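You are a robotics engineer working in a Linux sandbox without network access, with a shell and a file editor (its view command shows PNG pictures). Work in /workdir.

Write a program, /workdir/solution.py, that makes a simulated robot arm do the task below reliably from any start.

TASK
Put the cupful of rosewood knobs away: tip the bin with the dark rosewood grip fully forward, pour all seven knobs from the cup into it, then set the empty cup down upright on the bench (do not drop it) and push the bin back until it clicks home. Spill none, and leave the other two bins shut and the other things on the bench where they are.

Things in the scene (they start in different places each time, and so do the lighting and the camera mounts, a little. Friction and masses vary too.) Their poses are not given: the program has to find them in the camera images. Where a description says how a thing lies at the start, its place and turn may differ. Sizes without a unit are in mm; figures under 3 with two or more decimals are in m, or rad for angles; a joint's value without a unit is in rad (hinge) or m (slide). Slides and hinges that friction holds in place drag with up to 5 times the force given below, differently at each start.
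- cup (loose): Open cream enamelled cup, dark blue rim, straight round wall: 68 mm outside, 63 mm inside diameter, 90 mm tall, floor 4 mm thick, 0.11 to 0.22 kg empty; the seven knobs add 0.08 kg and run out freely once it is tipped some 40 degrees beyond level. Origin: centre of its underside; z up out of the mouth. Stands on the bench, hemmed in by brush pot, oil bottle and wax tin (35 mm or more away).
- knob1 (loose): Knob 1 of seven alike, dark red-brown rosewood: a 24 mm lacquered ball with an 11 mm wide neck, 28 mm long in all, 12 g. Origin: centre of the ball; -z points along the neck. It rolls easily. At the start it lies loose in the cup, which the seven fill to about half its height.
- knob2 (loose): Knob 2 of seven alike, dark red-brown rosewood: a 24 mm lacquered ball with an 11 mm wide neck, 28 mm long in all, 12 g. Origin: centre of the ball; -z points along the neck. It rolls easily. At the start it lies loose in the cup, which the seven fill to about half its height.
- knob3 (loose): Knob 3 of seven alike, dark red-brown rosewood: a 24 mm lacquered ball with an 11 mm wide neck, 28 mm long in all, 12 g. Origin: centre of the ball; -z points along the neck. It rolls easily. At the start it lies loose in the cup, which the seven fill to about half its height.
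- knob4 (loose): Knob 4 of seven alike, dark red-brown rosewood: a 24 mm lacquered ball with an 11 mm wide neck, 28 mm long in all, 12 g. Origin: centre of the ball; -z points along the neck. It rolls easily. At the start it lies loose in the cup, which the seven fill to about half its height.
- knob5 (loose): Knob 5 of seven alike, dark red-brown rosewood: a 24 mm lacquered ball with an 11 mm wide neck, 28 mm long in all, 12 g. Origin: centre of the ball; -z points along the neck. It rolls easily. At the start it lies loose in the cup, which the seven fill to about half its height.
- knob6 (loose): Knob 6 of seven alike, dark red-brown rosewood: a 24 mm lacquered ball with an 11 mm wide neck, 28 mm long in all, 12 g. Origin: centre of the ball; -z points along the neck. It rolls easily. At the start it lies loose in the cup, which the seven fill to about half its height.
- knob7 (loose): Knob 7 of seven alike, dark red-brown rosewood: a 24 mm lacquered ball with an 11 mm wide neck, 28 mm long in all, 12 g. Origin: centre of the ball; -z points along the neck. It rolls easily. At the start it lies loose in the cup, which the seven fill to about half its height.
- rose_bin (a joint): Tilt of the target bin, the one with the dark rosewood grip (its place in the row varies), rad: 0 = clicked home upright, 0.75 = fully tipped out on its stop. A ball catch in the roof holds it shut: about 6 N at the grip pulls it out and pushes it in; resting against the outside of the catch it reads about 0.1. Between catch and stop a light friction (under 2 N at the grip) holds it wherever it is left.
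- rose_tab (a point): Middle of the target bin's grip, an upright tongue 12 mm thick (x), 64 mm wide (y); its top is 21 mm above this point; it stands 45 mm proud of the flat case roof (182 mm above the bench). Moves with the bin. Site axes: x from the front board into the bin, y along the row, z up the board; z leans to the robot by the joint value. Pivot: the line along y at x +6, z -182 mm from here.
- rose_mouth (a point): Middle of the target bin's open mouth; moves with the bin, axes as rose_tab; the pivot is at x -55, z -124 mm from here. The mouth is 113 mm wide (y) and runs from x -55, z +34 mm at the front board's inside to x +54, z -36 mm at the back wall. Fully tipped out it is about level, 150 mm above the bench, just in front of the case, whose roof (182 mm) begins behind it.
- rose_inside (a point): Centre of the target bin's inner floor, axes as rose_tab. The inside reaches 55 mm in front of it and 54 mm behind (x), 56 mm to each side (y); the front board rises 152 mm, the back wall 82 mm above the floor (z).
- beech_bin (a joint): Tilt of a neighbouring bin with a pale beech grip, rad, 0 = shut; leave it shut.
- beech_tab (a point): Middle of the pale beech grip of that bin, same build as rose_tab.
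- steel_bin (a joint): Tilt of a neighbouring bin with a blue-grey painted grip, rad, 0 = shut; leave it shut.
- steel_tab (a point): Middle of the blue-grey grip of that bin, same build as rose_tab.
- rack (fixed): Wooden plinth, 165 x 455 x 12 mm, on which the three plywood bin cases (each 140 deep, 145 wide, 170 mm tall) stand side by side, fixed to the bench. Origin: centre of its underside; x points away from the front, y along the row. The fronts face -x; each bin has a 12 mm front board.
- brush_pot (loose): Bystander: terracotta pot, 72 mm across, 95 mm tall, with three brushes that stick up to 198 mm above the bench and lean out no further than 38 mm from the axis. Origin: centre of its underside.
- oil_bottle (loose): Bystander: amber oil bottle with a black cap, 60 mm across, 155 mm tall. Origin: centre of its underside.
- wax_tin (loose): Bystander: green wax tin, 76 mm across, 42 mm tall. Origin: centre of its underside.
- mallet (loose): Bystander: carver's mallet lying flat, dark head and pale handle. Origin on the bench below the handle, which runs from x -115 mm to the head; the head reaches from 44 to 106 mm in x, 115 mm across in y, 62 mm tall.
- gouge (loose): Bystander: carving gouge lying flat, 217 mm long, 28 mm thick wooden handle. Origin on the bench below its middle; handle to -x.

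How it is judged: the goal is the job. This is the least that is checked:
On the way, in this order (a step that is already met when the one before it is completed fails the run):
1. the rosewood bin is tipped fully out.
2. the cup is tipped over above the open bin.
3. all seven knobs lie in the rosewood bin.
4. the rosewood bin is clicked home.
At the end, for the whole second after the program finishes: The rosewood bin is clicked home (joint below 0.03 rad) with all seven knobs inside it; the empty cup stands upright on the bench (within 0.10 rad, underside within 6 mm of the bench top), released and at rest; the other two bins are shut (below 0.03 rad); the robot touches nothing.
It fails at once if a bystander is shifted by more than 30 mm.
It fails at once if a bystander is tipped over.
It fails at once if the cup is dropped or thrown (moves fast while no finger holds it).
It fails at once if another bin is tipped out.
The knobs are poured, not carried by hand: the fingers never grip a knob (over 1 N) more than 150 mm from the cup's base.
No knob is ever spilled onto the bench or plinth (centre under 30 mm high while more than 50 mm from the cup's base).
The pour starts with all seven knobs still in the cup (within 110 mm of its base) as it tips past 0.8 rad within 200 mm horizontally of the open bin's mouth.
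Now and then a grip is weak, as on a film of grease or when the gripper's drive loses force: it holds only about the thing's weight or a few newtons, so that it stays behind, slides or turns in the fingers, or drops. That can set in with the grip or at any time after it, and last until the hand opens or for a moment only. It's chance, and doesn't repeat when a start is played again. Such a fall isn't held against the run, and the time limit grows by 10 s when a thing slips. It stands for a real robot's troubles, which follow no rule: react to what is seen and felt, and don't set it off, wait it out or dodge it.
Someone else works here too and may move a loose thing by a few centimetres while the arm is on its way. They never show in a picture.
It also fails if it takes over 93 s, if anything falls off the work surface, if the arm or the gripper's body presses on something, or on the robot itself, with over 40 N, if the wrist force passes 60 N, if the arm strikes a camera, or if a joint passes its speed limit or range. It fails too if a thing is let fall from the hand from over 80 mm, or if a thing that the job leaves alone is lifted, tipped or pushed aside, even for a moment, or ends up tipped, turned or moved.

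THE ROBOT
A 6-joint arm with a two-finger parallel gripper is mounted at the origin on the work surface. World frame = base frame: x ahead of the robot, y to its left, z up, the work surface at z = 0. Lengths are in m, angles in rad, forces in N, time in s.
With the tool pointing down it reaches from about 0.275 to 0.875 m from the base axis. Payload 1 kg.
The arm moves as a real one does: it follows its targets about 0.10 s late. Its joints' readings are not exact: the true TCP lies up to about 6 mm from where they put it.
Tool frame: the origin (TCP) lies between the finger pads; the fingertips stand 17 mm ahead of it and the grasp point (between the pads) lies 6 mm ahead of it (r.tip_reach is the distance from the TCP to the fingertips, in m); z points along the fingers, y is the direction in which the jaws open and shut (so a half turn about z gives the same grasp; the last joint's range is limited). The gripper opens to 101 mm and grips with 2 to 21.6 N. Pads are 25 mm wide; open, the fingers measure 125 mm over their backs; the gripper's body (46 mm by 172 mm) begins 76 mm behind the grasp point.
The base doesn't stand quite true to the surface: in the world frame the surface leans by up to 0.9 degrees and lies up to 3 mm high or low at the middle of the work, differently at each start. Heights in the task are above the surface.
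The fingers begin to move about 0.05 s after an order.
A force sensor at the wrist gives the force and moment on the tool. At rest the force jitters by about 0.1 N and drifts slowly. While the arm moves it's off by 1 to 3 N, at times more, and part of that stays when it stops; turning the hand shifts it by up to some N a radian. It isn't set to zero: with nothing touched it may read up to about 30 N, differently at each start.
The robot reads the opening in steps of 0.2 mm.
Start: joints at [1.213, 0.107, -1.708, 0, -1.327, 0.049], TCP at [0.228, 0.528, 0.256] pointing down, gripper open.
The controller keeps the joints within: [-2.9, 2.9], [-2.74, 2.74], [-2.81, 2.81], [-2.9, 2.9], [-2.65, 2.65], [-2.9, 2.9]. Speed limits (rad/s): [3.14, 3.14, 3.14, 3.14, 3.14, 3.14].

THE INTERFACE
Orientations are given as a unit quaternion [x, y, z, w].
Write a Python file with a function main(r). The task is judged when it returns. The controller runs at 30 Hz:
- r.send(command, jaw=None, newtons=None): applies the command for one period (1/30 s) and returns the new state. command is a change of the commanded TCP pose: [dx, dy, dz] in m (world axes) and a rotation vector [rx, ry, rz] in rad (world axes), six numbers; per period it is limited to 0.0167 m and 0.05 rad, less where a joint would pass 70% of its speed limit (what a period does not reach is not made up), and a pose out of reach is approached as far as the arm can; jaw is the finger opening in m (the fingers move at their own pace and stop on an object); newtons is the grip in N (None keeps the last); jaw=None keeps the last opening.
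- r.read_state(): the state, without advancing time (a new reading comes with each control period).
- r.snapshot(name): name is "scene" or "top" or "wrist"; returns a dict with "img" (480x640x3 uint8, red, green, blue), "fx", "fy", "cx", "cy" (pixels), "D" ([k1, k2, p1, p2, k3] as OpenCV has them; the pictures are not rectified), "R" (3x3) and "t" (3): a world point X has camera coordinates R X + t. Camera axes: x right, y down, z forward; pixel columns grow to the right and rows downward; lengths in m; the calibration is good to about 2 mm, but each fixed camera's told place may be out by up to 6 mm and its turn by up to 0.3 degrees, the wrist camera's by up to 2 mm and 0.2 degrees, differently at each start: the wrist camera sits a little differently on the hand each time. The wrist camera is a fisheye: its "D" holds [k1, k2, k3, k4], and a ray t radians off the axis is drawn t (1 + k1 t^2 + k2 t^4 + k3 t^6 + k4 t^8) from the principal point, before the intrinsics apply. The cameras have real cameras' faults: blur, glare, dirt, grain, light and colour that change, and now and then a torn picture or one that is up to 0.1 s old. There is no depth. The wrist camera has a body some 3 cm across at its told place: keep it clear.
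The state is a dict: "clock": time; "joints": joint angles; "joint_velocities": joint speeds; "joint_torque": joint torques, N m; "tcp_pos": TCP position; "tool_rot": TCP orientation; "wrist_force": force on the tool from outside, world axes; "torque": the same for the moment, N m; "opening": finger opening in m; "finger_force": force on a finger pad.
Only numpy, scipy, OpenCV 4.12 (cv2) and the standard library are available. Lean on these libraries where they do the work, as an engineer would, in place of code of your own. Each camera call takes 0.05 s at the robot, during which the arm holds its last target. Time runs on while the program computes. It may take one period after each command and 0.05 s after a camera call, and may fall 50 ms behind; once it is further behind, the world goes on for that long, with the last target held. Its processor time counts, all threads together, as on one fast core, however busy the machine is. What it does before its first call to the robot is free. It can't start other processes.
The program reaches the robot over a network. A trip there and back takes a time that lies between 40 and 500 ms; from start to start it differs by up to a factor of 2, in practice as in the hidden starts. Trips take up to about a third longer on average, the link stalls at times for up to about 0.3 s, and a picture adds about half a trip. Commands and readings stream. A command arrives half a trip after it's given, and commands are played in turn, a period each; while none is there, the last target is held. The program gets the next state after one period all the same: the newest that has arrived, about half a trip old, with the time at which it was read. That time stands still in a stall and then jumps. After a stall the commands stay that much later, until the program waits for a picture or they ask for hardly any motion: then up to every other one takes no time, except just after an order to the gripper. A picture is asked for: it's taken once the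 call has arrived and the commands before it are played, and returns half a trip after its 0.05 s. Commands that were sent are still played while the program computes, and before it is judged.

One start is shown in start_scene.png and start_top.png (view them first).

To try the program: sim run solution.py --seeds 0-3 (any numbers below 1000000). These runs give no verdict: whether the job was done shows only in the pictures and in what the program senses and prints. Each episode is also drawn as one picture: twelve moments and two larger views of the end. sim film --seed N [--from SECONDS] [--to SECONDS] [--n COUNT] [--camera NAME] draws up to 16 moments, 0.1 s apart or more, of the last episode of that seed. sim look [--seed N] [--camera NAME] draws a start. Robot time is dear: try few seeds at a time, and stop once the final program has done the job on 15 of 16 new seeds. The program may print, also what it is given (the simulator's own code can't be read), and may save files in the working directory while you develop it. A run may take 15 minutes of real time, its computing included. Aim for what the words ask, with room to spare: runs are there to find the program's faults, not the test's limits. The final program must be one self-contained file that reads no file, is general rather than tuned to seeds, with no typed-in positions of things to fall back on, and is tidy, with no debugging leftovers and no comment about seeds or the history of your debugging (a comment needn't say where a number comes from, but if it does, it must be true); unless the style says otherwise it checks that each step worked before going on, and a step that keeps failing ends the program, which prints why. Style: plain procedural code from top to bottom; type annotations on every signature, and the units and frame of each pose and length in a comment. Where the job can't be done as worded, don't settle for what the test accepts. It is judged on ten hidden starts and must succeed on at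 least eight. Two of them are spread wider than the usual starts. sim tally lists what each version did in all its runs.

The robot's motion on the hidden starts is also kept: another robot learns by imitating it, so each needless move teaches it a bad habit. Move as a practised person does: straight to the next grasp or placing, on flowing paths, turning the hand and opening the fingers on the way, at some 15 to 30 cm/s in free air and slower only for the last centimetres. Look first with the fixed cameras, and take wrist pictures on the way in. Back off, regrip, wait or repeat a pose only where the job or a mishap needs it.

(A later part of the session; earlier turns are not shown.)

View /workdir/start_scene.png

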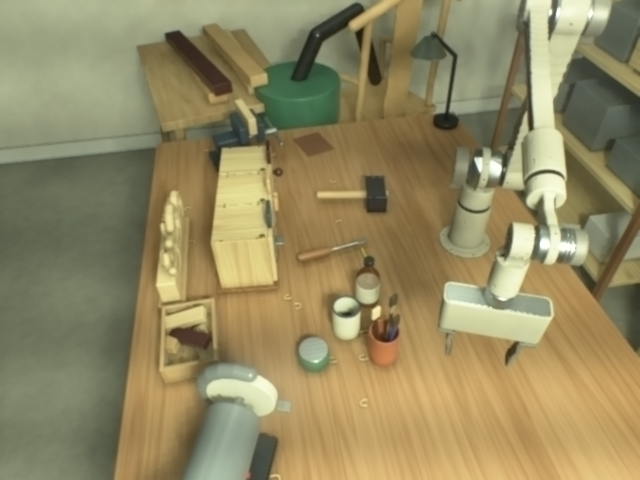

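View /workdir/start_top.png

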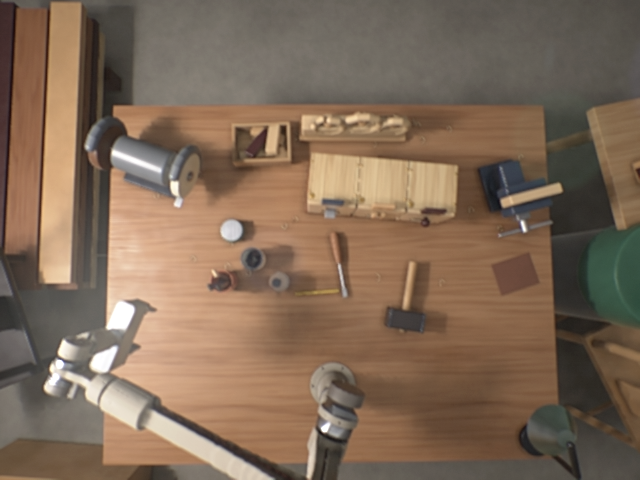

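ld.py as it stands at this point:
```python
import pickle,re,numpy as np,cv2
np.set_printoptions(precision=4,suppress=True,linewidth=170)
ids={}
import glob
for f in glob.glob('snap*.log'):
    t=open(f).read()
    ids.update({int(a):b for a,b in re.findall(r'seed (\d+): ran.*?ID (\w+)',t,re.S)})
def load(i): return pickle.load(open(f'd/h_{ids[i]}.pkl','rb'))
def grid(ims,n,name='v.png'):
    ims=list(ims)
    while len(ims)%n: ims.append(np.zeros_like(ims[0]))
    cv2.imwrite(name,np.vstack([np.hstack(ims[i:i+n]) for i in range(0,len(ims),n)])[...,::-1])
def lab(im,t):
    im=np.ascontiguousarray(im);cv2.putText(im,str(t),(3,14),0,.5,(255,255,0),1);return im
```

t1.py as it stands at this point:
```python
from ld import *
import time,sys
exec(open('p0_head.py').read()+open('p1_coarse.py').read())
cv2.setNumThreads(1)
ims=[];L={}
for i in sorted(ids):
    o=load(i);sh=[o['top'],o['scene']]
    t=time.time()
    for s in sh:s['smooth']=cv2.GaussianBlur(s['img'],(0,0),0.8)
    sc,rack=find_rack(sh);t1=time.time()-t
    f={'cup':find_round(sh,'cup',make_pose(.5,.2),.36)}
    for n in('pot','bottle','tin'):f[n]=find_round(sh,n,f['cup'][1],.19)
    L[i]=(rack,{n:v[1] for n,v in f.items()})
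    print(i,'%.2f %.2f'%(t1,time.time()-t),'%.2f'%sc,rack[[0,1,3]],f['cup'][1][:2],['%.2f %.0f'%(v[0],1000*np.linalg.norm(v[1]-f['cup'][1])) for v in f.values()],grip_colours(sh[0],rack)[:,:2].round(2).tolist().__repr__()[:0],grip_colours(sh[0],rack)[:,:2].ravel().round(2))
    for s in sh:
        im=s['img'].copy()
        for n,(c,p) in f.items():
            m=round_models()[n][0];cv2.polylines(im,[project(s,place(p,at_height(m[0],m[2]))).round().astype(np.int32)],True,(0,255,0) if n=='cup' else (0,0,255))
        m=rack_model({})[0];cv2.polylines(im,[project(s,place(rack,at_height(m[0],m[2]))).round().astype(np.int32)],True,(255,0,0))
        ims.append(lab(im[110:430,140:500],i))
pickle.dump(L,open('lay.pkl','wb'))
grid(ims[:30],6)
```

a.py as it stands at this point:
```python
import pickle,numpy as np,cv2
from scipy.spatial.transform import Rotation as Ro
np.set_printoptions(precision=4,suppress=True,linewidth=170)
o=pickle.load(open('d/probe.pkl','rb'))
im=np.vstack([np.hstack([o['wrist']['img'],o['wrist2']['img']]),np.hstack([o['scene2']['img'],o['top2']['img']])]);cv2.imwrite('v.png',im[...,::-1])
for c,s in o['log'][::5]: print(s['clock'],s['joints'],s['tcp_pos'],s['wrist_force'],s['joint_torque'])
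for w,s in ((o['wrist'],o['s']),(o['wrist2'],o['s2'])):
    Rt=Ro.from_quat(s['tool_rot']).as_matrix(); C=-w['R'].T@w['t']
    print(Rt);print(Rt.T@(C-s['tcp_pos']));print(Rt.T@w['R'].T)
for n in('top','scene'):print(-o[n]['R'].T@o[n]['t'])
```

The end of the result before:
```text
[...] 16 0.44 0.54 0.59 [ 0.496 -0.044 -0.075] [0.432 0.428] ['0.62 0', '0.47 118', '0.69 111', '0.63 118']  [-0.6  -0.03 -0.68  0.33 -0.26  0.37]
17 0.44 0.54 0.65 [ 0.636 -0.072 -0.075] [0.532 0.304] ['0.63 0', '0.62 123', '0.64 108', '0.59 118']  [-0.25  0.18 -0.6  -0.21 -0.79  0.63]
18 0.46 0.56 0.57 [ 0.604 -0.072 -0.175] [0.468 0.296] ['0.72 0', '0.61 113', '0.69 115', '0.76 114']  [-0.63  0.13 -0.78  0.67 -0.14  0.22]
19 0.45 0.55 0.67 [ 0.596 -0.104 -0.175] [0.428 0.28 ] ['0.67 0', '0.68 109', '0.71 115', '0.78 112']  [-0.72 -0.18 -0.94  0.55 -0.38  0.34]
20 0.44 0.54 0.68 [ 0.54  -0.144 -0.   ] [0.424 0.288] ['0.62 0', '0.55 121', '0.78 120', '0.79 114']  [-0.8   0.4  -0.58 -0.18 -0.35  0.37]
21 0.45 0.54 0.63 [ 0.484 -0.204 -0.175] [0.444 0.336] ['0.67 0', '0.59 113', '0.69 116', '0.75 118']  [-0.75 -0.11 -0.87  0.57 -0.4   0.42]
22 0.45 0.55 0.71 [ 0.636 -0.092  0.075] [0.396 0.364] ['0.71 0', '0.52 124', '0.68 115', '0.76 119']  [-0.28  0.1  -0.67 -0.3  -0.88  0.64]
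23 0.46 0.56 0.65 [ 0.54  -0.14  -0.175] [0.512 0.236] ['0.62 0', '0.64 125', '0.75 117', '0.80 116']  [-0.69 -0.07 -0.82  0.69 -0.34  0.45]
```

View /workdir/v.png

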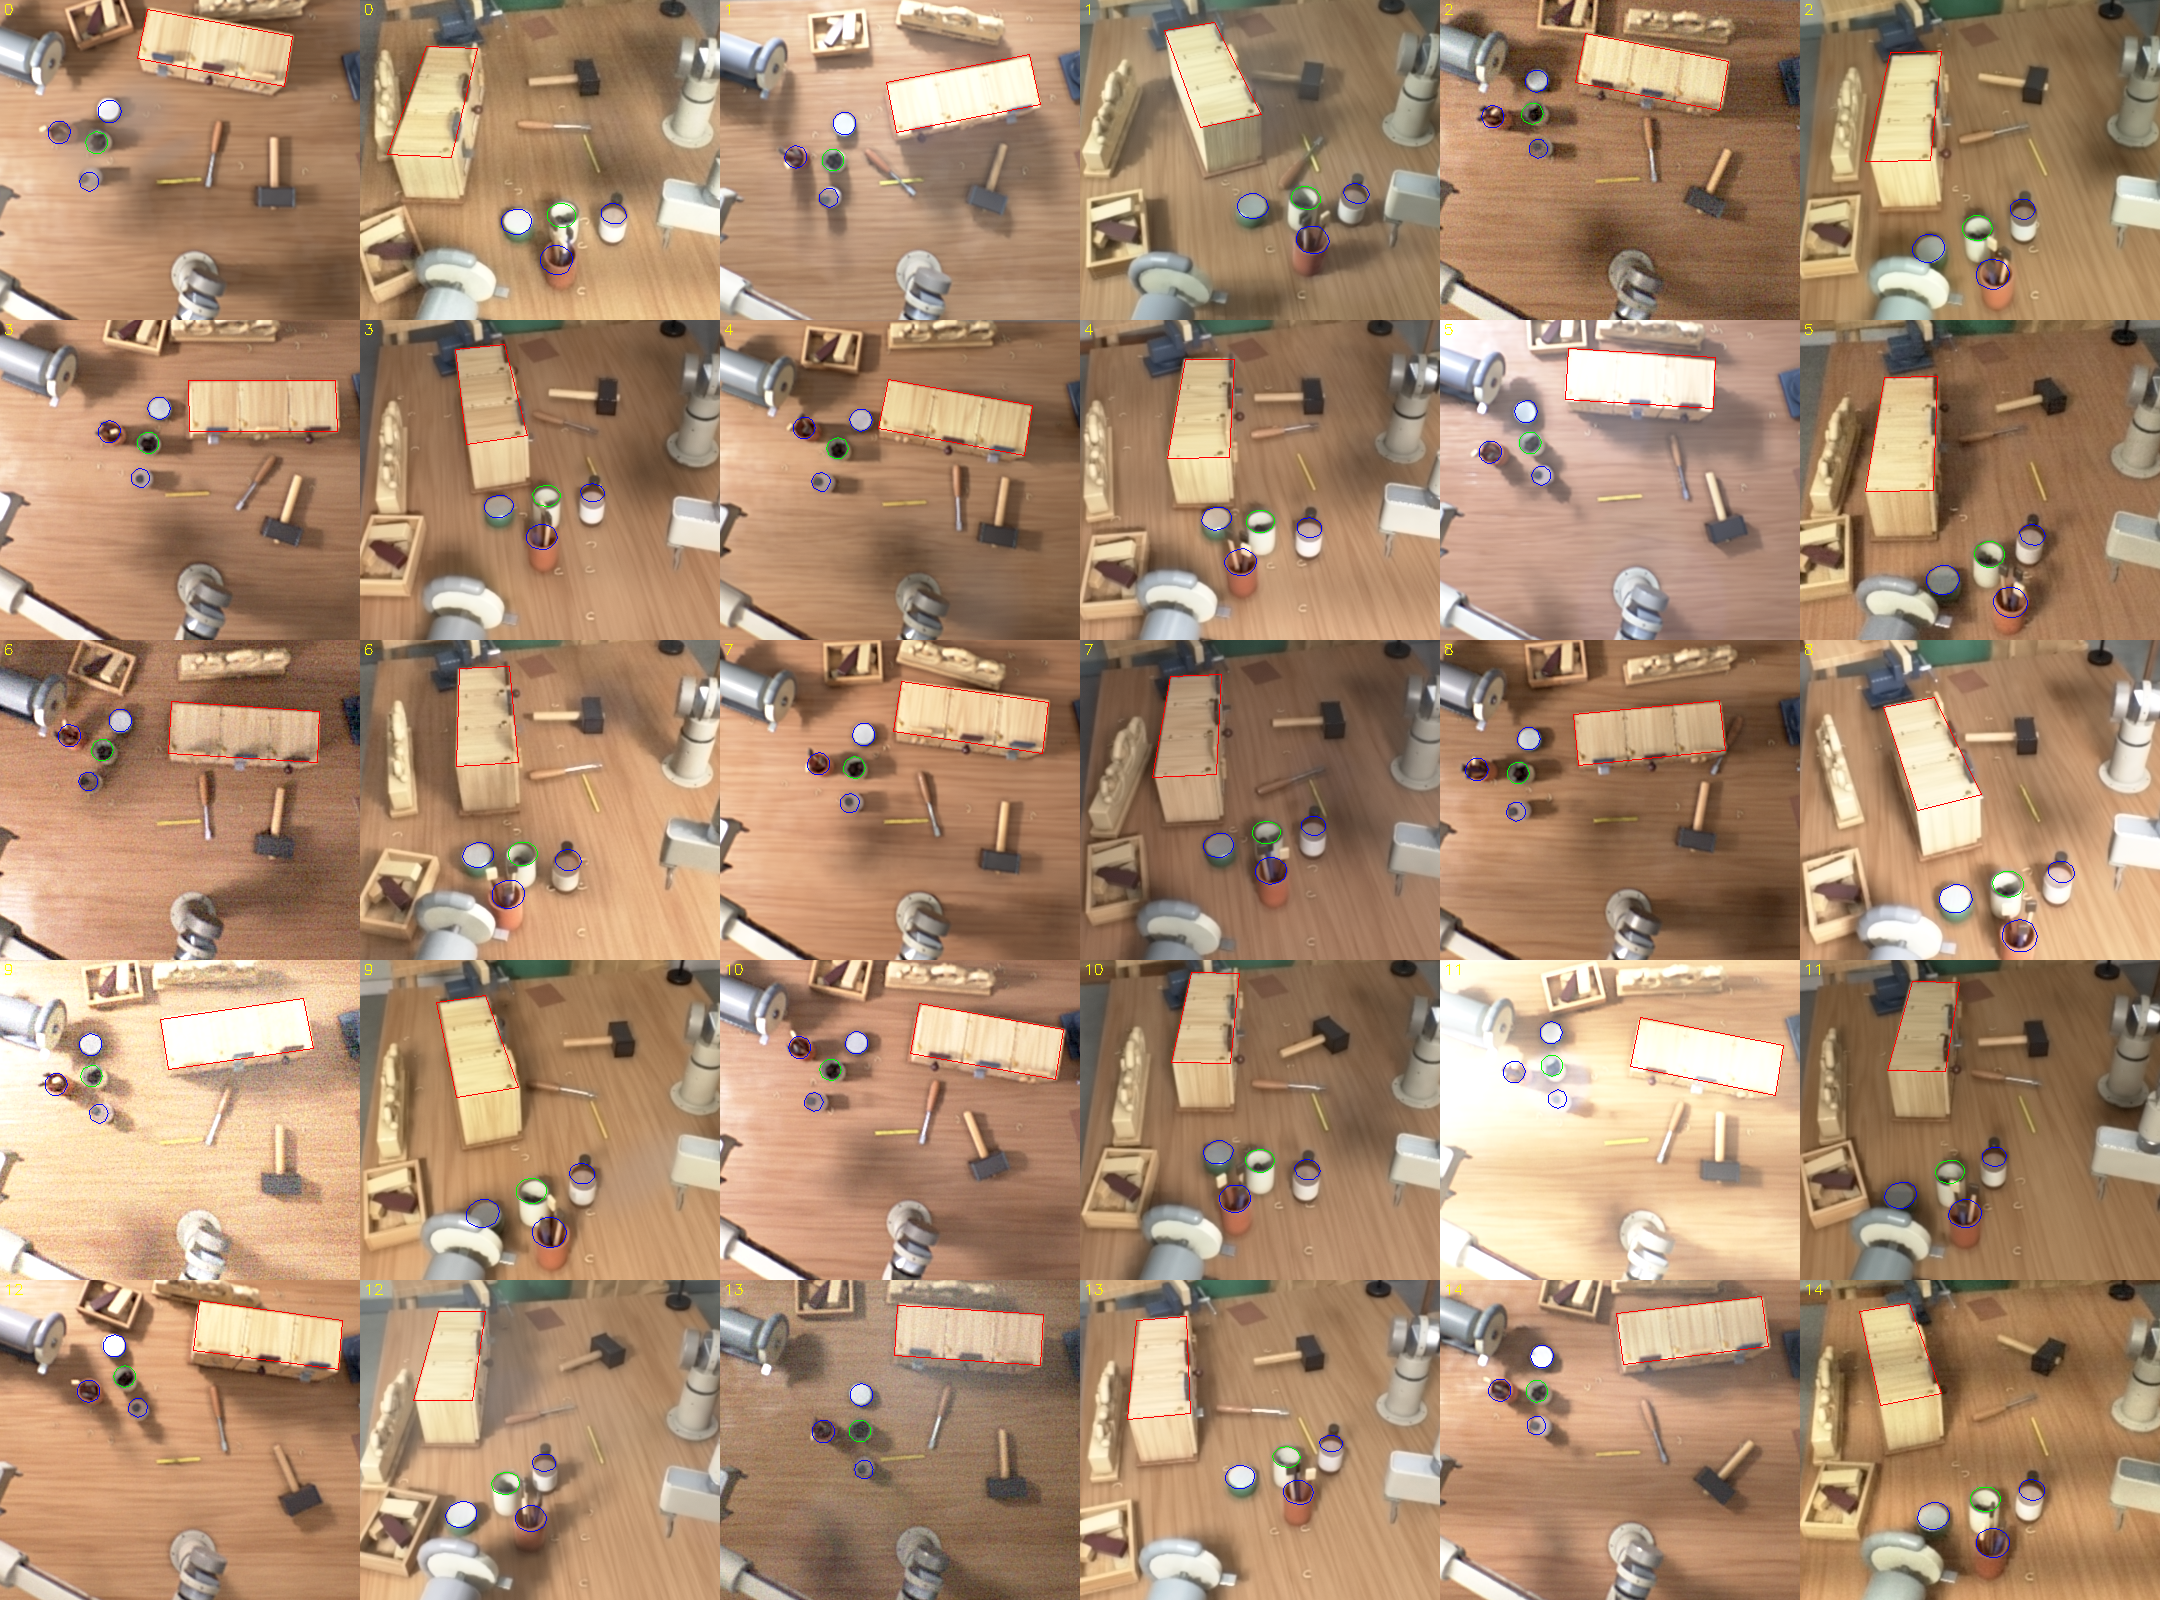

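```bash
cd /workdir; cat > t2.py <<'E'
from ld import *
exec(open('p0_head.py').read()+open('p1_coarse.py').read())
import itertools
o=pickle.load(open('d/probe.pkl','rb'))
ims=[]
def box(im,s,h,lo,hi,k,off,col):
    C=np.array(list(itertools.product(*zip(lo,hi))))
    for a in range(8):
        for b in (1,2,4):
            if not a&b:
                p=(project(s,place(h,np.linspace(C[a],C[a|b],12)))-off+.5)*k
                cv2.polylines(im,[p.astype(np.int32)],False,col)
for n,st in (('scene','s'),('scene2','s2'),('top2','s2'),('wrist2','s2')):
    s=o[n];st=o[st];h=np.r_[st['tcp_pos'],(Rotation.from_quat(st['tool_rot'])*HAND_TO_TOOL).as_euler('ZXY')]
    c=project(s,place(h,np.array([[0,0,.15]])))[0].astype(int);off=c-110;k=4
    if n=='wrist2': off=np.array([380,220])
    off=np.clip(off,0,[420,260])
    im=cv2.resize(s['img'][off[1]:off[1]+220,off[0]:off[0]+220],None,fx=k,fy=k,interpolation=cv2.INTER_CUBIC)
    box(im,s,h,(-.023,-.086,.07),(.023,.086,.14),k,off,(255,0,0))
    for g in(1,-1):box(im,s,h,(-.0125,g*.0505,-.017),(.0125,g*.0625,.07),k,off,(0,255,0))
    if n!='wrist2':box(im,s,h,(-.035,-.035,.14),(.035,.035,.285),k,off,(0,0,255))
    ims.append(im)
grid(ims,2)
def tri(pts):
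    A=0;b=0
    for s,p in pts:
        K=np.array([[s['fx'],0,s['cx']],[0,s['fy'],s['cy']],[0,0,1]]);d=s['R'].T@np.r_[cv2.undistortPoints(np.array([[p]],float),K,s['D'])[0,0],1];d/=np.linalg.norm(d)
        M=np.eye(3)-np.outer(d,d);A=A+M;b=b+M@eye_of(s)
    return np.linalg.solve(A,b)
print('grinder rest',tri([(o['top2'],(180,199)),(o['scene2'],(282,403))]),'guard top',tri([(o['top2'],(181,162)),(o['scene2'],(228,364))]))
E
python3 t2.py
```

View /workdir/v.png

```text
grinder rest [0.5931 0.4852 0.1003] guard top [0.6837 0.4458 0.2067]
```

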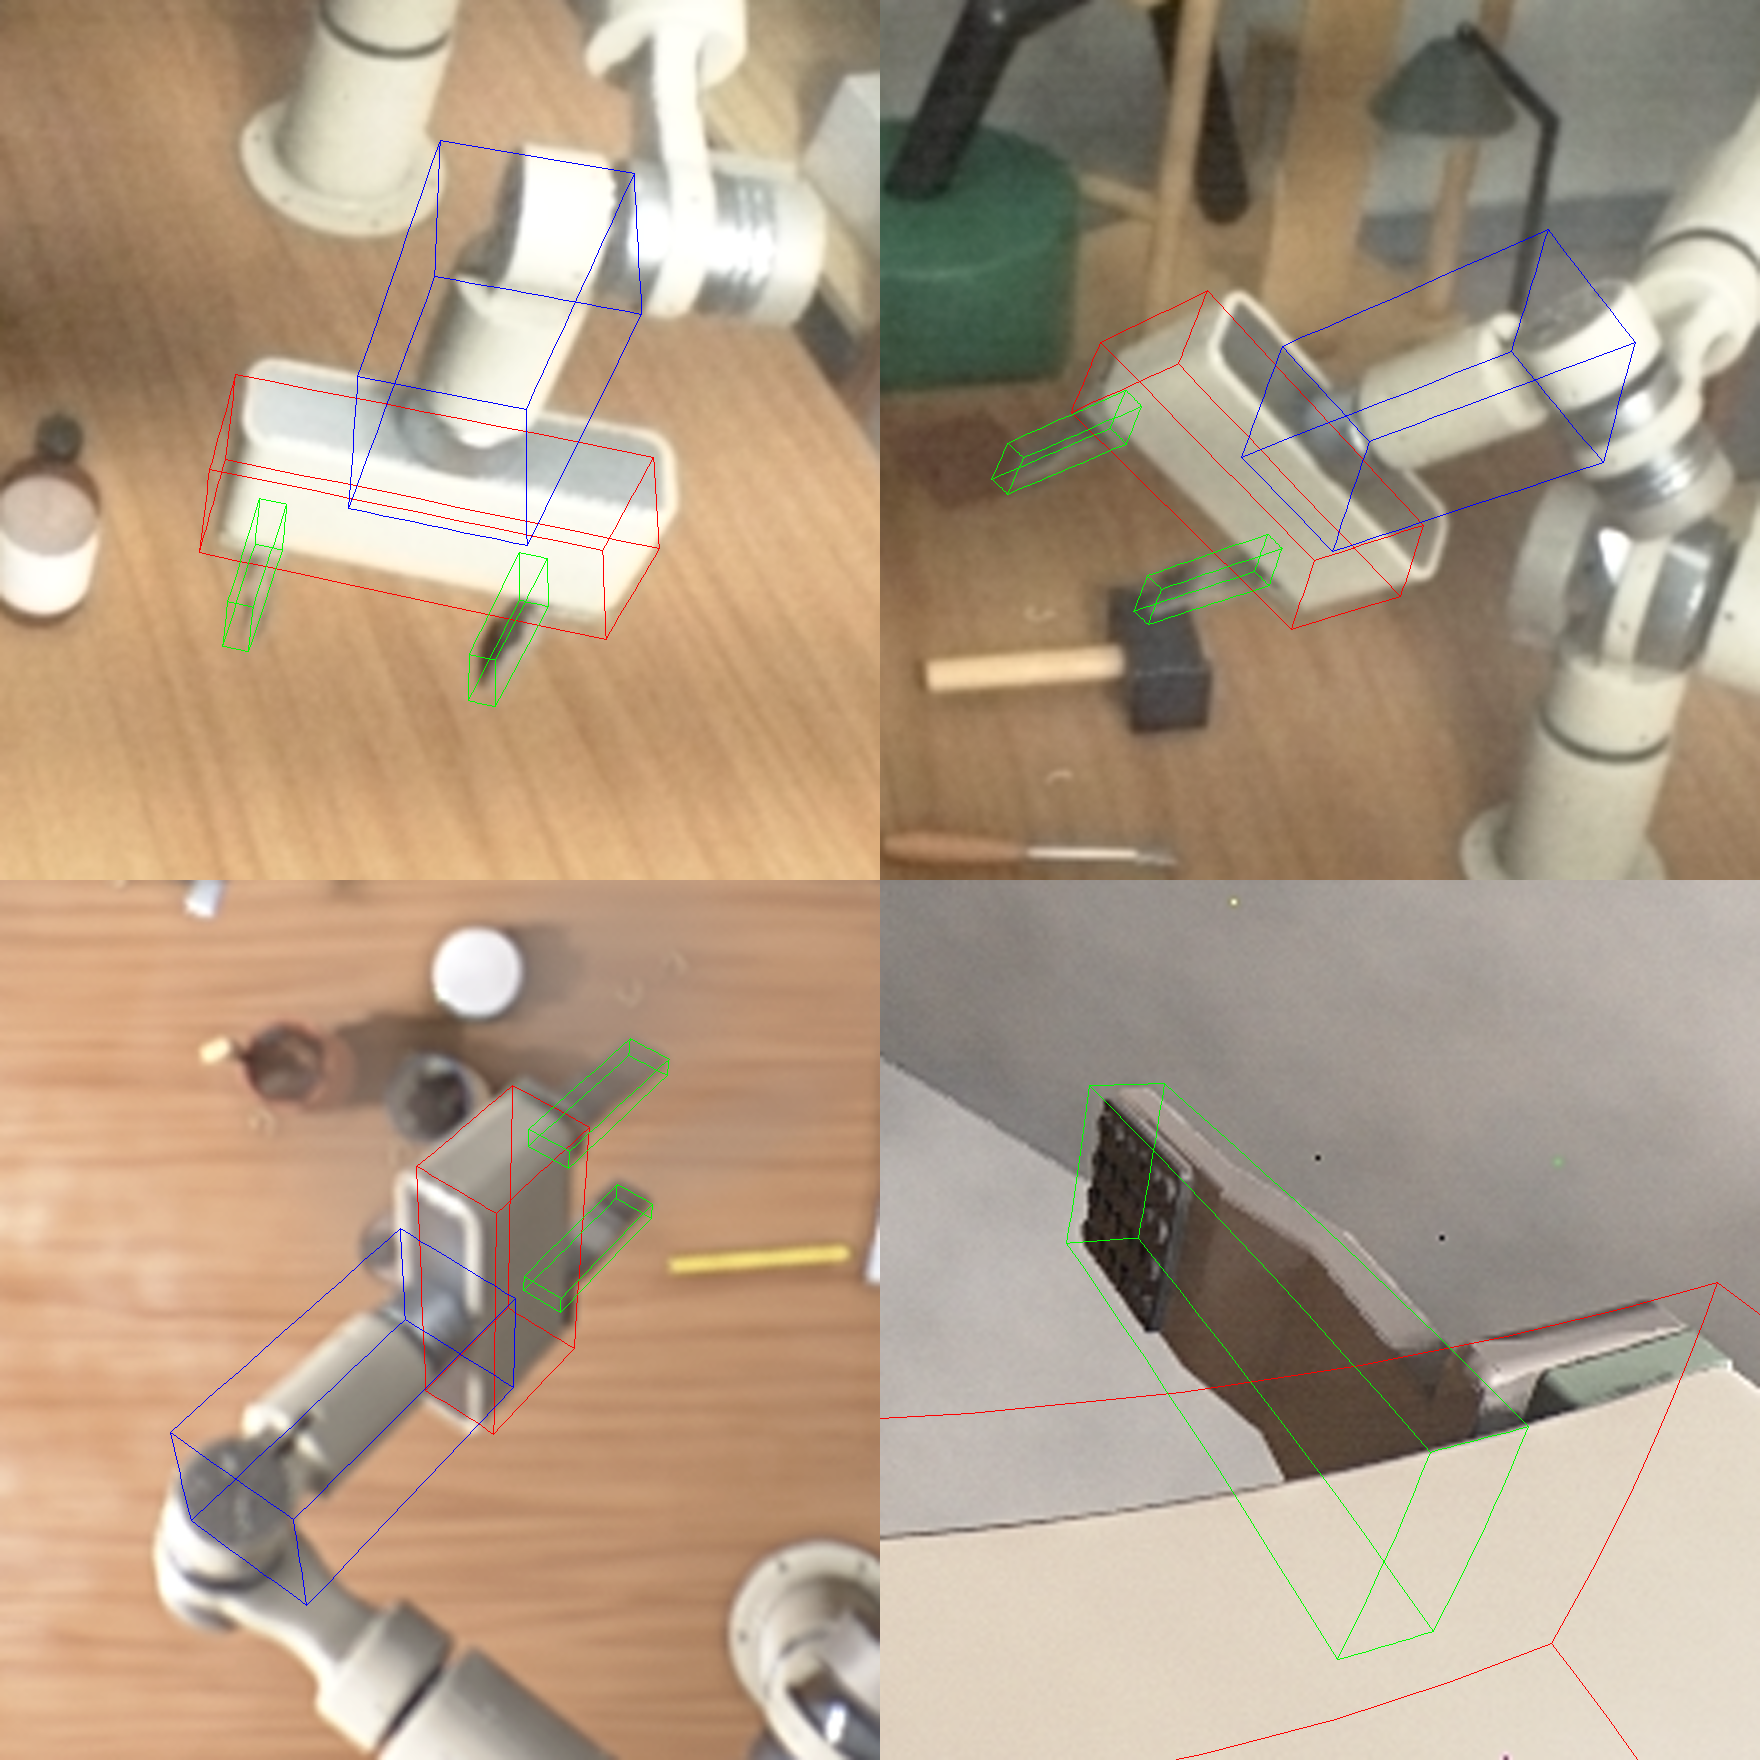

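```bash
cd /workdir; cat > p3_plan.py <<'E'
# ---------------------------------------------------------------- planning

SHOULDER_Z, UPPER_ARM, FOREARM, WRIST_BACK = 0.265, 0.409, 0.547, 0.285  # m, the arm's links
GRASP_AHEAD = 0.006   # m, from the TCP to the middle of the pads
GRASP_Z = 0.052       # m, where the pads hold the cup, cup frame
STANDOFF = 0.095      # m, from the grasp back to where the cup is looked at
ROOM = 0.025          # m, the clearance aimed for
POUR_FROM, POUR_TO = 0.45, 2.33  # rad, tilt of the cup


def bin_pose(case: Array, tilt: float) -> Array:
    """The frame on a bin's pivot (world) at a tilt (rad); `case` is the rack frame at its slot."""
    return compose(case, make_pose(z=PIVOT_Z, pitch=-tilt))


def obstacles(rack: Array, slot: int, things: dict[str, Array]) -> dict[str, list]:
    """Boxes (world pose, low and high corner in m) and posts (world pose, radius, top in m).

    The bin in `slot` is taken to be open.
    """
    case = compose(rack, make_pose(y=slot * CASE_WIDTH))
    board, mouth = bin_pose(case, BIN_OPEN), compose(case, make_pose(-0.044, 0, 0.151, 0, -0.18))
    row, tab = 1.5 * CASE_WIDTH, TAB_WIDTH / 2
    boxes = [(rack, (-BOARD, -row, 0), (CASE_DEPTH, row, ROOF_Z)),
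             (board, (-BOARD, -CASE_WIDTH / 2, 0), (0, CASE_WIDTH / 2, ROOF_Z - PIVOT_Z)),
             (board, (-BOARD, -tab, 0), (0, tab, TAB_Z - PIVOT_Z)),
             (mouth, (-0.065, 0.056, -0.1), (0.065, 0.064, 0)),
             (mouth, (-0.065, -0.064, -0.1), (0.065, -0.056, 0))]
    for y in (other * CASE_WIDTH for other in (-1, 0, 1) if other != slot):
        boxes += [(rack, (-BOARD, y - tab, 0), (0, y + tab, TAB_Z)),
                  (rack, (-0.045, y - 0.025, 0.07), (0, y + 0.025, 0.145))]  # the sample on its front
    posts = [(things["pot"], 0.04, 0.198), (things["bottle"], 0.03, 0.125),
             (things["bottle"], 0.015, 0.155), (things["tin"], 0.038, 0.042)]
    if "cup" in things:
        posts.append((things["cup"], CUP_RADIUS, CUP_HEIGHT))
    return {"boxes": boxes, "posts": posts}


def arm_balls(hands: Array, grip: Array | None) -> tuple[Array, Array, Array]:
    """Balls that cover hand, wrist and held cup (`grip`: its pose, hand frame) at hand poses.

    Returns centres (m, world), radii (m) and each pose's room to the arm's own limits (m).
    """
    balls = [(0, y, z, 0.012) for y in (-0.052, 0.052) for z in (-0.007, 0.015, 0.04, 0.06)]
    if grip is not None:
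        balls = [(x, 0.72 * y, z, radius) for x, y, z, radius in balls]
        ends = [at_height(circle(CUP_RADIUS - 0.004, 10), z) for z in (0.004, CUP_HEIGHT - 0.004)]
        balls += [(*point, 0.005) for point in place(grip, np.concatenate(ends))]
        balls += [(*place(grip, np.array([0, 0, z])), CUP_RADIUS) for z in (0.033, 0.057)]
    balls += [(0, y, z, 0.028) for y in np.linspace(-0.066, 0.066, 6) for z in (0.093, 0.133)]
    balls += [(0, 0, z, 0.036) for z in (0.17, 0.205, 0.24)]
    balls += [(0.07, 0.014, 0.135, 0.024), (0, 0, WRIST_BACK, 0.05)]  # camera and wrist
    balls = np.array(balls)
    axes = turn_of(hands).as_matrix()
    centres = hands[:, None, :3] + balls[:, :3] @ axes.transpose(0, 2, 1)

    # The wrist's motor sticks out to one side, square to both the forearm and the hand.
    wrist = centres[:, -1]
    out, rise = np.hypot(wrist[:, 0], wrist[:, 1]), wrist[:, 2] - SHOULDER_Z
    span = np.hypot(out, rise)
    slope = np.arctan2(rise, out) - np.arccos(
        np.clip((span ** 2 + FOREARM ** 2 - UPPER_ARM ** 2) / (2 * span * FOREARM), -1, 1))
    forearm = np.c_[wrist[:, :2] * (np.cos(slope) / out)[:, None], np.sin(slope)]
    side = np.cross(axes[:, :, 2], forearm)
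    bend = np.arccos(np.clip(-np.sum(axes[:, :, 2] * forearm, axis=1), -1, 1))
    side /= np.linalg.norm(side, axis=1, keepdims=True) + 1e-9
    motor = np.stack([wrist + 0.045 * side, wrist + 0.09 * side,
                      wrist + 0.04 * side - 0.08 * forearm], axis=1)
    limits = np.min([out - 0.21, 0.93 - span, 0.1 * (bend - 0.2), 0.1 * (2.65 - bend)], axis=0)
    return np.concatenate([centres, motor], axis=1), np.r_[balls[:, 3], [0.045] * 3], limits


def clearance(hands: Array, scene: dict[str, list], grip: Array | None) -> Array:
    """The least gap (m) between arm and scene at each of a stack of hand poses (world)."""
    centres, radii, limits = arm_balls(hands.reshape(-1, 6), grip)
    points = np.ascontiguousarray(centres.reshape(-1, 3).T, np.float32)
    squared = np.maximum(points[2], 0) ** 2
    for pose, low, high in scene["boxes"]:
        local = turn_of(pose).as_matrix().T.astype(np.float32) @ (points - np.float32(pose[:3, None]))
        beyond = local - local.clip(np.float32(low)[:, None], np.float32(high)[:, None])
        squared = np.minimum(squared, (beyond ** 2).sum(axis=0))
    for pose, radius, top in scene["posts"]:
        aside = np.sqrt(((points[:2] - np.float32(pose[:2, None])) ** 2).sum(axis=0)) - radius
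        squared = np.minimum(squared, aside.clip(0) ** 2 + (points[2] - top).clip(0) ** 2)
    gaps = (np.sqrt(squared).reshape(-1, len(radii)) - radii).min(axis=1)
    return np.minimum(gaps, limits).reshape(hands.shape[:-1])


def grip_at(lean: float) -> Array:
    """The cup's pose in the frame of a hand that leans `lean` (rad) from the cup's axis."""
    return invert(compose(make_pose(z=GRASP_Z, pitch=-lean), make_pose(z=GRASP_AHEAD)))


def backed_off(hand: Array, distance: float) -> Array:
    """A hand pose (world) drawn back by `distance` (m) along the way in to the cup."""
    return compose(hand, make_pose(x=distance * np.sin(0.6), z=distance * np.cos(0.6)))


def pour_path(case: Array, grip: Array, heading: float, lip_z: float, tilts: Array) -> Array:
    """Hand poses (world) that tip the cup through `tilts` (rad) with its lip over the open bin.

    `heading` (rad) is the way the knobs run out and `lip_z` (m) the height of the lip when
    the cup is level, both in the frame of the bin's case.
    """
    cups = np.zeros((len(tilts), 6))
    cups[:, 3], cups[:, 5] = heading, tilts
    foot = CUP_HEIGHT * np.cos(tilts)  # how far the cup's foot hangs below the lip
    lips = np.tile([-0.054 - 0.028 * np.cos(heading), -0.028 * np.sin(heading), lip_z], (len(tilts), 1))
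    lips[:, 2] += 0.55 * foot + 0.45 * np.hypot(foot, 0.01)
    cups[:, :3] = lips - place(cups, np.array([CUP_RADIUS, 0, CUP_HEIGHT]))
    hands = compose(compose(case, cups), invert(grip))
    hands[:, 3] %= 2 * np.pi
    return hands


def plan_pour(case: Array, grip: Array, scene: dict[str, list]) -> tuple[float, float, float]:
    """The best pour for a grip: its merit (m of clearance), heading (rad) and lip height (m)."""
    options = np.array([(heading, lip_z) for heading in np.arange(1.5, 3.0, 0.16)
                        for lip_z in (0.175, 0.188, 0.201)])
    tilts = np.array([POUR_FROM, 1.2, 1.57, 1.9, 2.15, POUR_TO])
    paths = np.array([pour_path(case, grip, *option, tilts) for option in options])
    merit = (np.minimum(clearance(paths, scene, grip).min(axis=1), ROOM)
             - 0.3 * (options[:, 1] - 0.175) - 0.003 * np.abs(options[:, 0] - 1.8))
    return merit.max(), *options[merit.argmax()]


def plan_grasp(cup: Array, scene: dict[str, list], pours: dict[float, float]) -> tuple[float, Array]:
    """The best grasp of the standing cup: clearance (m) and hand pose (world).

    `pours` gives, for each lean of the hand (rad), the merit (m) of the pour it allows.
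    """
    options = np.array([(heading, lean) for heading in np.arange(0.5, 3.0, 0.07) for lean in pours])
    pads = np.array([make_pose(*cup[:2], cup[2] + GRASP_Z, heading, -lean) for heading, lean in options])
    hands = compose(pads, make_pose(z=GRASP_AHEAD))
    ways = np.array([backed_off(hands, distance) for distance in np.linspace(0, STANDOFF, 3)])
    gaps = clearance(ways, scene, None).min(axis=0)
    pour = np.array([pours[lean] for lean in options[:, 1]])
    cost = (np.exp(-gaps / 0.01) + np.exp(-pour / 0.01)
            + 0.05 * np.abs(options[:, 0] - 1.8) + 0.15 * np.abs(options[:, 1] - 1.05))
    return gaps[cost.argmin()], hands[cost.argmin()]


def route(start: Array, goal: Array, scene: dict[str, list], grip: Array | None = None) -> Array:
    """The shortest clear arch of hand poses between two hand poses (world)."""
    s = np.linspace(0, 1, 21)[:, None]
    weights = np.c_[(1 - s) ** 3, 3 * s * (1 - s) ** 2, 3 * s ** 2 * (1 - s), s ** 3]
    arches = [start + s * (goal - start)]
    for rise in (0.0, 0.04, 0.08, 0.14):
        for shares in ((0.33, 0.67), (0.0, 0.67), (0.33, 1.0), (0.0, 1.0), (0.0, 0.2), (0.8, 1.0)):
            knots = start + np.array([0, *shares, 1])[:, None] * (goal - start)
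            knots[1:3, 2] = max(start[2], goal[2]) + rise
            arches.append(weights @ knots)
    arches = np.array(arches)
    gaps = clearance(arches, scene, grip)
    wanted = np.full(gaps.shape, ROOM)
    for end in (0, -1):  # the ends may be tighter than the rest
        away = np.linalg.norm(arches[..., :3] - arches[0, end, :3], axis=2)
        wanted = np.minimum(wanted, gaps[0, end] + 0.15 * away)
    length = np.linalg.norm(np.diff(arches[..., :3], axis=1), axis=2).sum(axis=1)
    return arches[np.argmin(length + 20 * (wanted - gaps).max(axis=1))]


E
cat > kin.py <<'E'
import numpy as np
from scipy.spatial.transform import Rotation as Ro
AX=np.array([[0,0,1],[0,1,0],[0,-1,0],[0,0,1],[0,-1,0],[0,0,1.]]);OF=np.array([[0,.01272,.2654],[0,0,.40946],[0,0,.54682],[0,-.04088,0],[0,0,0],[0,0,.28514]])
import cv2
def fk(q):
    R=np.eye(3);p=np.zeros(3);A=[];P=[]
    for i in range(6):
        A.append(R@AX[i]);P.append(p);R=R@cv2.Rodrigues(AX[i]*q[i])[0];p=p+R@OF[i]
    A=np.array(A);return p,R@np.diag([-1,-1,1.]),np.r_[np.cross(A,p-np.array(P)).T,A.T]
def ik(q,h):
    T=Ro.from_euler('ZXY',h[3:6]).as_matrix()@np.diag([1,-1,-1.])
    for i in range(8):
        p,R,J=fk(q);e=np.r_[h[:3]-p,Ro.from_matrix(T@R.T).as_rotvec()]
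        if abs(e).max()<1e-5:break
        q=q+np.linalg.solve(J,e)
    return q
Q0=np.array([1.213,0.107,-1.708,0,-1.327,0.049])
E
cat > t3.py <<'E'
from ld import *
from kin import *
import time
exec(open('p0_head.py').read()+open('p3_plan.py').read())
np.set_printoptions(precision=2)
L=pickle.load(open('lay.pkl','rb'))
for i,(rack,th) in L.items():
  cup=th.pop('cup')
  for slot in(1,0,-1):
    t=time.time();sc=obstacles(rack,slot,th);case=compose(rack,make_pose(y=slot*CASE_WIDTH))
    P={l:plan_pour(case,grip_at(l),sc) for l in (.7,.8,.9,1.0,1.1,1.2)}
    g,h=plan_grasp(cup,sc,{l:v[0] for l,v in P.items()});t=time.time()-t
    l=round(-h[5],2);gr=grip_at(l);pp=pour_path(case,gr,*P[l][1:],np.linspace(POUR_FROM,POUR_TO,30))
    a=compose(case,make_pose(-.13,0,.24,np.pi/2))
    r1=route(a,backed_off(h,STANDOFF),sc);r2=route(backed_off(h,.035),pp[0],sc,gr)
    q=Q0;Q=[]
    for x in np.r_[np.linspace(make_pose(.228,.528,.256,1.164),a,20),r1,[h],r2,pp]:q=ik(q,x);Q.append(q)
    Q=np.array(Q)
    print(i,slot,'t%.2f grasp %2.0f hd %.2f lean %.1f | pour %2.0f hd %.2f z %.3f | routes %2.0f %2.0f top %.2f'%(t,g*1e3,h[3],l,1e3*clearance(pp,sc,gr).min(),*P[l][1:],1e3*clearance(r1,sc,None).min(),1e3*clearance(r2,sc,gr).min(),r2[:,2].max()),abs(Q).max(0)[1:],'%.2f'%abs(Q[:,4]).min())
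E
OMP_NUM_THREADS=1 python3 t3.py
```

```text
0 1 t0.04 grasp 29 hd 2.11 lean 0.7 | pour 16 hd 1.50 z 0.188 | routes 46 17 top 0.28 [0.89 1.9  1.09 2.19 2.21] 1.18
0 0 t0.04 grasp 25 hd 2.18 lean 1.0 | pour 20 hd 2.46 z 0.201 | routes 41 20 top 0.29 [0.57 2.26 1.66 1.88 2.48] 0.89
0 -1 t0.04 grasp 25 hd 2.18 lean 1.0 | pour 24 hd 1.66 z 0.201 | routes 41 25 top 0.27 [0.55 2.13 1.23 1.64 2.42] 1.24
1 1 t0.04 grasp 31 hd 2.32 lean 0.8 | pour 16 hd 1.50 z 0.188 | routes 49 17 top 0.28 [0.52 2.26 1.16 1.82 2.41] 1.29
1 0 t0.04 grasp 20 hd 1.27 lean 1.1 | pour 16 hd 1.50 z 0.188 | routes 25 17 top 0.30 [0.54 2.53 1.6  1.74 2.52] 0.99
1 -1 t0.04 grasp 22 hd 1.34 lean 1.0 | pour 24 hd 1.66 z 0.201 | routes 28 27 top 0.36 [0.54 2.47 1.7  1.92 2.55] 0.85
2 1 t0.04 grasp 24 hd 2.95 lean 1.1 | pour 16 hd 1.50 z 0.188 | routes 31 17 top 0.25 [1.05 1.97 0.79 2.19 2.6 ] 1.27
2 0 t0.04 grasp 24 hd 2.95 lean 1.1 | pour 16 hd 1.50 z 0.188 | routes 31 17 top 0.25 [1.05 2.11 0.91 2.2  2.6 ] 1.31
2 -1 t0.04 grasp 24 hd 2.95 lean 1.1 | pour 27 hd 1.66 z 0.201 | routes 31 27 top 0.36 [1.05 2.2  1.16 2.21 2.6 ] 1.22
3 1 t0.04 grasp  9 hd 2.95 lean 0.9 | pour 16 hd 1.50 z 0.188 | routes 18  9 top 0.28 [0.73 2.22 1.08 1.98 2.8 ] 1.30
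3 0 t0.04 grasp  9 hd 2.95 lean 0.9 | pour 18 hd 2.46 z 0.201 | routes 18  9 top 0.36 [0.73 2.74 2.46 2.12 2.89] 0.41
3 -1 t0.04 grasp  6 hd 2.95 lean 1.0 | pour 24 hd 1.66 z 0.201 | routes 11  7 top 0.36 [0.8  2.3  1.61 2.2  2.81] 0.92
4 1 t0.04 grasp 12 hd 2.88 lean 1.2 | pour 16 hd 1.50 z 0.188 | routes 15 17 top 0.30 [0.96 2.13 0.77 2.18 2.66] 1.30
4 0 t0.04 grasp 20 hd 0.92 lean 1.1 | pour 16 hd 1.50 z 0.188 | routes 25 17 top 0.28 [0.49 2.52 1.98 1.74 2.57] 0.74
4 -1 t0.04 grasp 20 hd 0.92 lean 1.1 | pour 27 hd 1.66 z 0.201 | routes 25 21 top 0.31 [0.61 2.52 1.98 1.77 2.57] 0.74
5 1 t0.04 grasp  7 hd 2.95 lean 0.9 | pour 18 hd 2.46 z 0.201 | routes 22  9 top 0.29 [0.85 2.19 1.57 1.96 2.62] 1.02
5 0 t0.04 grasp  9 hd 1.69 lean 0.9 | pour 18 hd 2.46 z 0.201 | routes 19 10 top 0.32 [0.42 2.41 1.8  1.81 2.55] 0.84
5 -1 t0.04 grasp 21 hd 2.67 lean 0.8 | pour 19 hd 2.30 z 0.201 | routes 36 20 top 0.32 [0.71 2.45 2.04 1.85 2.61] 0.73
6 1 t0.04 grasp 16 hd 2.32 lean 0.9 | pour 16 hd 1.50 z 0.188 | routes 37 17 top 0.28 [0.72 2.18 1.   1.88 2.37] 1.32
6 0 t0.04 grasp 14 hd 2.39 lean 1.1 | pour 16 hd 1.50 z 0.188 | routes 26 17 top 0.34 [0.86 2.24 1.09 1.9  2.43] 1.24
6 -1 t0.04 grasp 14 hd 2.39 lean 1.1 | pour 27 hd 1.66 z 0.201 | routes 26 27 top 0.36 [0.86 2.28 1.39 2.   2.43] 1.03
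7 1 t0.04 grasp  6 hd 2.95 lean 1.1 | pour 16 hd 1.50 z 0.188 | routes  7  5 top 0.28 [0.88 2.09 0.88 2.13 2.76] 1.31
7 0 t0.04 grasp 14 hd 1.27 lean 1.0 | pour 20 hd 2.46 z 0.201 | routes 20 16 top 0.31 [0.45 2.56 1.86 1.91 2.69] 0.71
7 -1 t0.04 grasp 15 hd 1.27 lean 1.1 | pour 27 hd 1.66 z 0.201 | routes 20 13 top 0.27 [0.51 2.29 1.45 1.79 2.46] 1.08
8 1 t0.04 grasp 31 hd 2.67 lean 1.0 | pour 16 hd 1.50 z 0.188 | routes 35 17 top 0.28 [0.78 2.2  0.93 1.83 2.49] 1.32
8 0 t0.04 grasp 27 hd 2.74 lean 1.1 | pour 16 hd 1.50 z 0.188 | routes 27 17 top 0.34 [0.86 2.23 1.08 1.98 2.52] 1.24
8 -1 t0.04 grasp 31 hd 2.67 lean 1.0 | pour 24 hd 1.66 z 0.201 | routes 35 27 top 0.36 [0.78 2.34 1.49 1.96 2.49] 1.02
9 1 t0.04 grasp 31 hd 2.60 lean 0.9 | pour 16 hd 1.50 z 0.188 | routes 58 17 top 0.28 [0.83 2.14 1.13 1.81 2.43] 1.29
9 0 t0.04 grasp 24 hd 2.74 lean 1.1 | pour 16 hd 1.50 z 0.188 | routes 61 17 top 0.34 [1.   2.18 1.21 2.06 2.49] 1.17
9 -1 t0.04 grasp 27 hd 2.67 lean 1.0 | pour 24 hd 1.66 z 0.201 | routes 63 27 top 0.36 [0.92 2.2  1.61 2.03 2.47] 0.93
10 1 t0.04 grasp 36 hd 1.83 lean 0.8 | pour 16 hd 1.50 z 0.188 | routes 53 17 top 0.26 [0.5  2.16 1.09 1.92 2.19] 1.17
10 0 t0.04 grasp 21 hd 1.20 lean 1.1 | pour 16 hd 1.50 z 0.188 | routes 40 17 top 0.28 [0.49 2.27 1.6  1.63 2.44] 0.96
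10 -1 t0.04 grasp 24 hd 1.41 lean 1.0 | pour 24 hd 1.66 z 0.201 | routes 48 27 top 0.31 [0.59 2.29 1.49 1.78 2.38] 1.02
11 1 t0.04 grasp 32 hd 2.67 lean 1.0 | pour 16 hd 1.50 z 0.188 | routes 63 17 top 0.28 [0.92 2.19 0.91 1.97 2.51] 1.32
11 0 t0.04 grasp 27 hd 2.67 lean 1.1 | pour 16 hd 1.50 z 0.188 | routes 62 17 top 0.34 [0.98 2.28 1.04 2.06 2.51] 1.26
11 -1 t0.04 grasp 32 hd 2.67 lean 1.0 | pour 24 hd 1.66 z 0.201 | routes 63 27 top 0.36 [0.92 2.33 1.42 1.97 2.51] 1.07
12 1 t0.04 grasp 31 hd 2.95 lean 1.0 | pour 16 hd 1.50 z 0.188 | routes 49 17 top 0.28 [1.04 2.04 1.06 2.18 2.71] 1.29
12 0 t0.04 grasp 27 hd 2.95 lean 1.1 | pour 16 hd 1.50 z 0.188 | routes 39 17 top 0.30 [1.12 2.13 1.14 2.28 2.69] 1.24
12 -1 t0.04 grasp 31 hd 2.95 lean 1.0 | pour 24 hd 1.66 z 0.201 | routes 49 27 top 0.31 [1.04 2.2  1.48 2.18 2.71] 1.05
13 1 t0.04 grasp 30 hd 2.46 lean 0.7 | pour 16 hd 1.50 z 0.188 | routes 38 17 top 0.28 [0.68 2.03 1.19 1.99 2.52] 1.28
13 0 t0.04 grasp 19 hd 1.55 lean 1.1 | pour 16 hd 1.50 z 0.188 | routes 33 17 top 0.28 [0.39 2.24 1.18 1.63 2.51] 1.26
13 -1 t0.04 grasp 23 hd 1.83 lean 1.0 | pour 24 hd 1.66 z 0.201 | routes 47 27 top 0.27 [0.55 2.18 1.45 1.78 2.47] 1.07
14 1 t0.04 grasp 33 hd 2.39 lean 0.9 | pour 16 hd 1.50 z 0.188 | routes 59 17 top 0.28 [0.69 2.1  1.23 1.69 2.39] 1.25
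14 0 t0.04 grasp 27 hd 2.53 lean 1.1 | pour 16 hd 1.50 z 0.188 | routes 62 17 top 0.34 [0.85 2.14 1.28 1.96 2.47] 1.13
14 -1 t0.04 grasp 30 hd 2.46 lean 1.0 | pour 24 hd 1.66 z 0.201 | routes 63 27 top 0.36 [0.78 2.16 1.67 2.03 2.44] 0.88
15 1 t0.04 grasp 39 hd 1.90 lean 0.8 | pour 16 hd 1.50 z 0.188 | routes 57 17 top 0.28 [0.55 2.22 1.   2.   2.22] 1.07
15 0 t0.04 grasp 27 hd 1.97 lean 1.1 | pour 16 hd 1.50 z 0.188 | routes 44 17 top 0.28 [0.48 2.23 1.11 1.66 2.5 ] 1.27
15 -1 t0.04 grasp 31 hd 1.97 lean 1.0 | pour 24 hd 1.66 z 0.201 | routes 63 27 top 0.27 [0.6  2.3  1.39 1.72 2.43] 1.10
16 1 t0.04 grasp 35 hd 2.04 lean 0.8 | pour 16 hd 1.50 z 0.188 | routes 54 17 top 0.26 [0.53 2.15 0.92 2.06 2.12] 1.12
16 0 t0.04 grasp 22 hd 2.32 lean 1.1 | pour 16 hd 1.50 z 0.188 | routes 45 17 top 0.30 [0.72 2.24 0.99 1.73 2.37] 1.31
16 -1 t0.04 grasp 25 hd 2.25 lean 1.0 | pour 24 hd 1.66 z 0.201 | routes 59 27 top 0.31 [0.64 2.31 1.31 1.77 2.33] 1.15
17 1 t0.04 grasp 34 hd 2.74 lean 0.8 | pour 16 hd 1.50 z 0.188 | routes 51 17 top 0.26 [0.81 1.95 1.09 2.01 2.52] 1.28
17 0 t0.04 grasp 27 hd 2.88 lean 1.1 | pour 16 hd 1.50 z 0.188 | routes 28 17 top 0.25 [1.04 2.06 1.04 2.17 2.59] 1.29
17 -1 t0.04 grasp 27 hd 2.88 lean 1.1 | pour 27 hd 1.66 z 0.201 | routes 28 27 top 0.31 [1.04 2.14 1.28 2.18 2.59] 1.15
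18 1 t0.04 grasp 25 hd 2.32 lean 0.7 | pour 16 hd 1.50 z 0.188 | routes 38 17 top 0.28 [0.78 1.97 1.07 2.14 2.32] 1.23
18 0 t0.04 grasp 21 hd 2.88 lean 1.1 | pour 16 hd 1.50 z 0.188 | routes 22 17 top 0.25 [0.9  2.09 0.97 2.07 2.63] 1.30
18 -1 t0.04 grasp 24 hd 2.81 lean 1.0 | pour 24 hd 1.66 z 0.201 | routes 36 27 top 0.27 [0.82 2.18 1.28 1.94 2.6 ] 1.19
19 1 t0.04 grasp 31 hd 2.39 lean 0.8 | pour 16 hd 1.50 z 0.188 | routes 53 17 top 0.28 [0.7  2.   1.03 2.05 2.42] 1.26
19 0 t0.04 grasp 18 hd 2.74 lean 1.1 | pour 16 hd 1.50 z 0.188 | routes 50 17 top 0.28 [0.78 2.12 1.   1.96 2.62] 1.30
19 -1 t0.04 grasp 17 hd 1.90 lean 1.0 | pour 24 hd 1.66 z 0.201 | routes 39 27 top 0.27 [0.44 2.2  1.32 1.69 2.39] 1.16
20 1 t0.04 grasp 34 hd 2.18 lean 0.8 | pour 16 hd 1.50 z 0.188 | routes 51 17 top 0.26 [0.46 2.16 1.11 1.89 2.33] 1.30
20 0 t0.04 grasp 20 hd 2.60 lean 1.1 | pour 16 hd 1.50 z 0.188 | routes 44 17 top 0.28 [0.74 2.21 1.14 1.89 2.57] 1.21
20 -1 t0.04 grasp 21 hd 2.53 lean 1.0 | pour 24 hd 1.66 z 0.201 | routes 45 27 top 0.31 [0.65 2.25 1.53 1.91 2.53] 0.98
21 1 t0.04 grasp 30 hd 2.95 lean 0.9 | pour 16 hd 1.50 z 0.188 | routes 58 17 top 0.26 [0.78 2.22 1.   1.9  2.62] 1.32
21 0 t0.04 grasp 22 hd 2.81 lean 1.1 | pour 16 hd 1.50 z 0.188 | routes 63 17 top 0.28 [0.86 2.29 1.09 2.   2.57] 1.23
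21 -1 t0.04 grasp 26 hd 2.95 lean 1.0 | pour 24 hd 1.66 z 0.201 | routes 63 27 top 0.31 [0.84 2.34 1.5  1.99 2.62] 1.01
22 1 t0.04 grasp 34 hd 2.18 lean 0.9 | pour 16 hd 1.50 z 0.188 | routes 62 17 top 0.28 [0.56 2.01 1.12 1.83 2.32] 1.29
22 0 t0.04 grasp 22 hd 1.83 lean 1.1 | pour 16 hd 1.50 z 0.188 | routes 63 17 top 0.25 [0.43 2.08 1.25 1.65 2.42] 1.22
22 -1 t0.04 grasp 31 hd 2.25 lean 1.0 | pour 24 hd 1.66 z 0.201 | routes 50 27 top 0.27 [0.63 2.13 1.5  1.83 2.4 ] 1.03
23 1 t0.04 grasp 27 hd 2.81 lean 1.1 | pour 16 hd 1.50 z 0.188 | routes 31 17 top 0.28 [0.94 2.1  0.87 2.11 2.65] 1.30
23 0 t0.04 grasp 27 hd 2.81 lean 1.1 | pour 16 hd 1.50 z 0.188 | routes 31 17 top 0.30 [0.94 2.2  1.02 2.12 2.65] 1.28
23 -1 t0.04 grasp 29 hd 2.81 lean 1.0 | pour 24 hd 1.66 z 0.201 | routes 37 27 top 0.31 [0.88 2.27 1.38 2.03 2.65] 1.11
```

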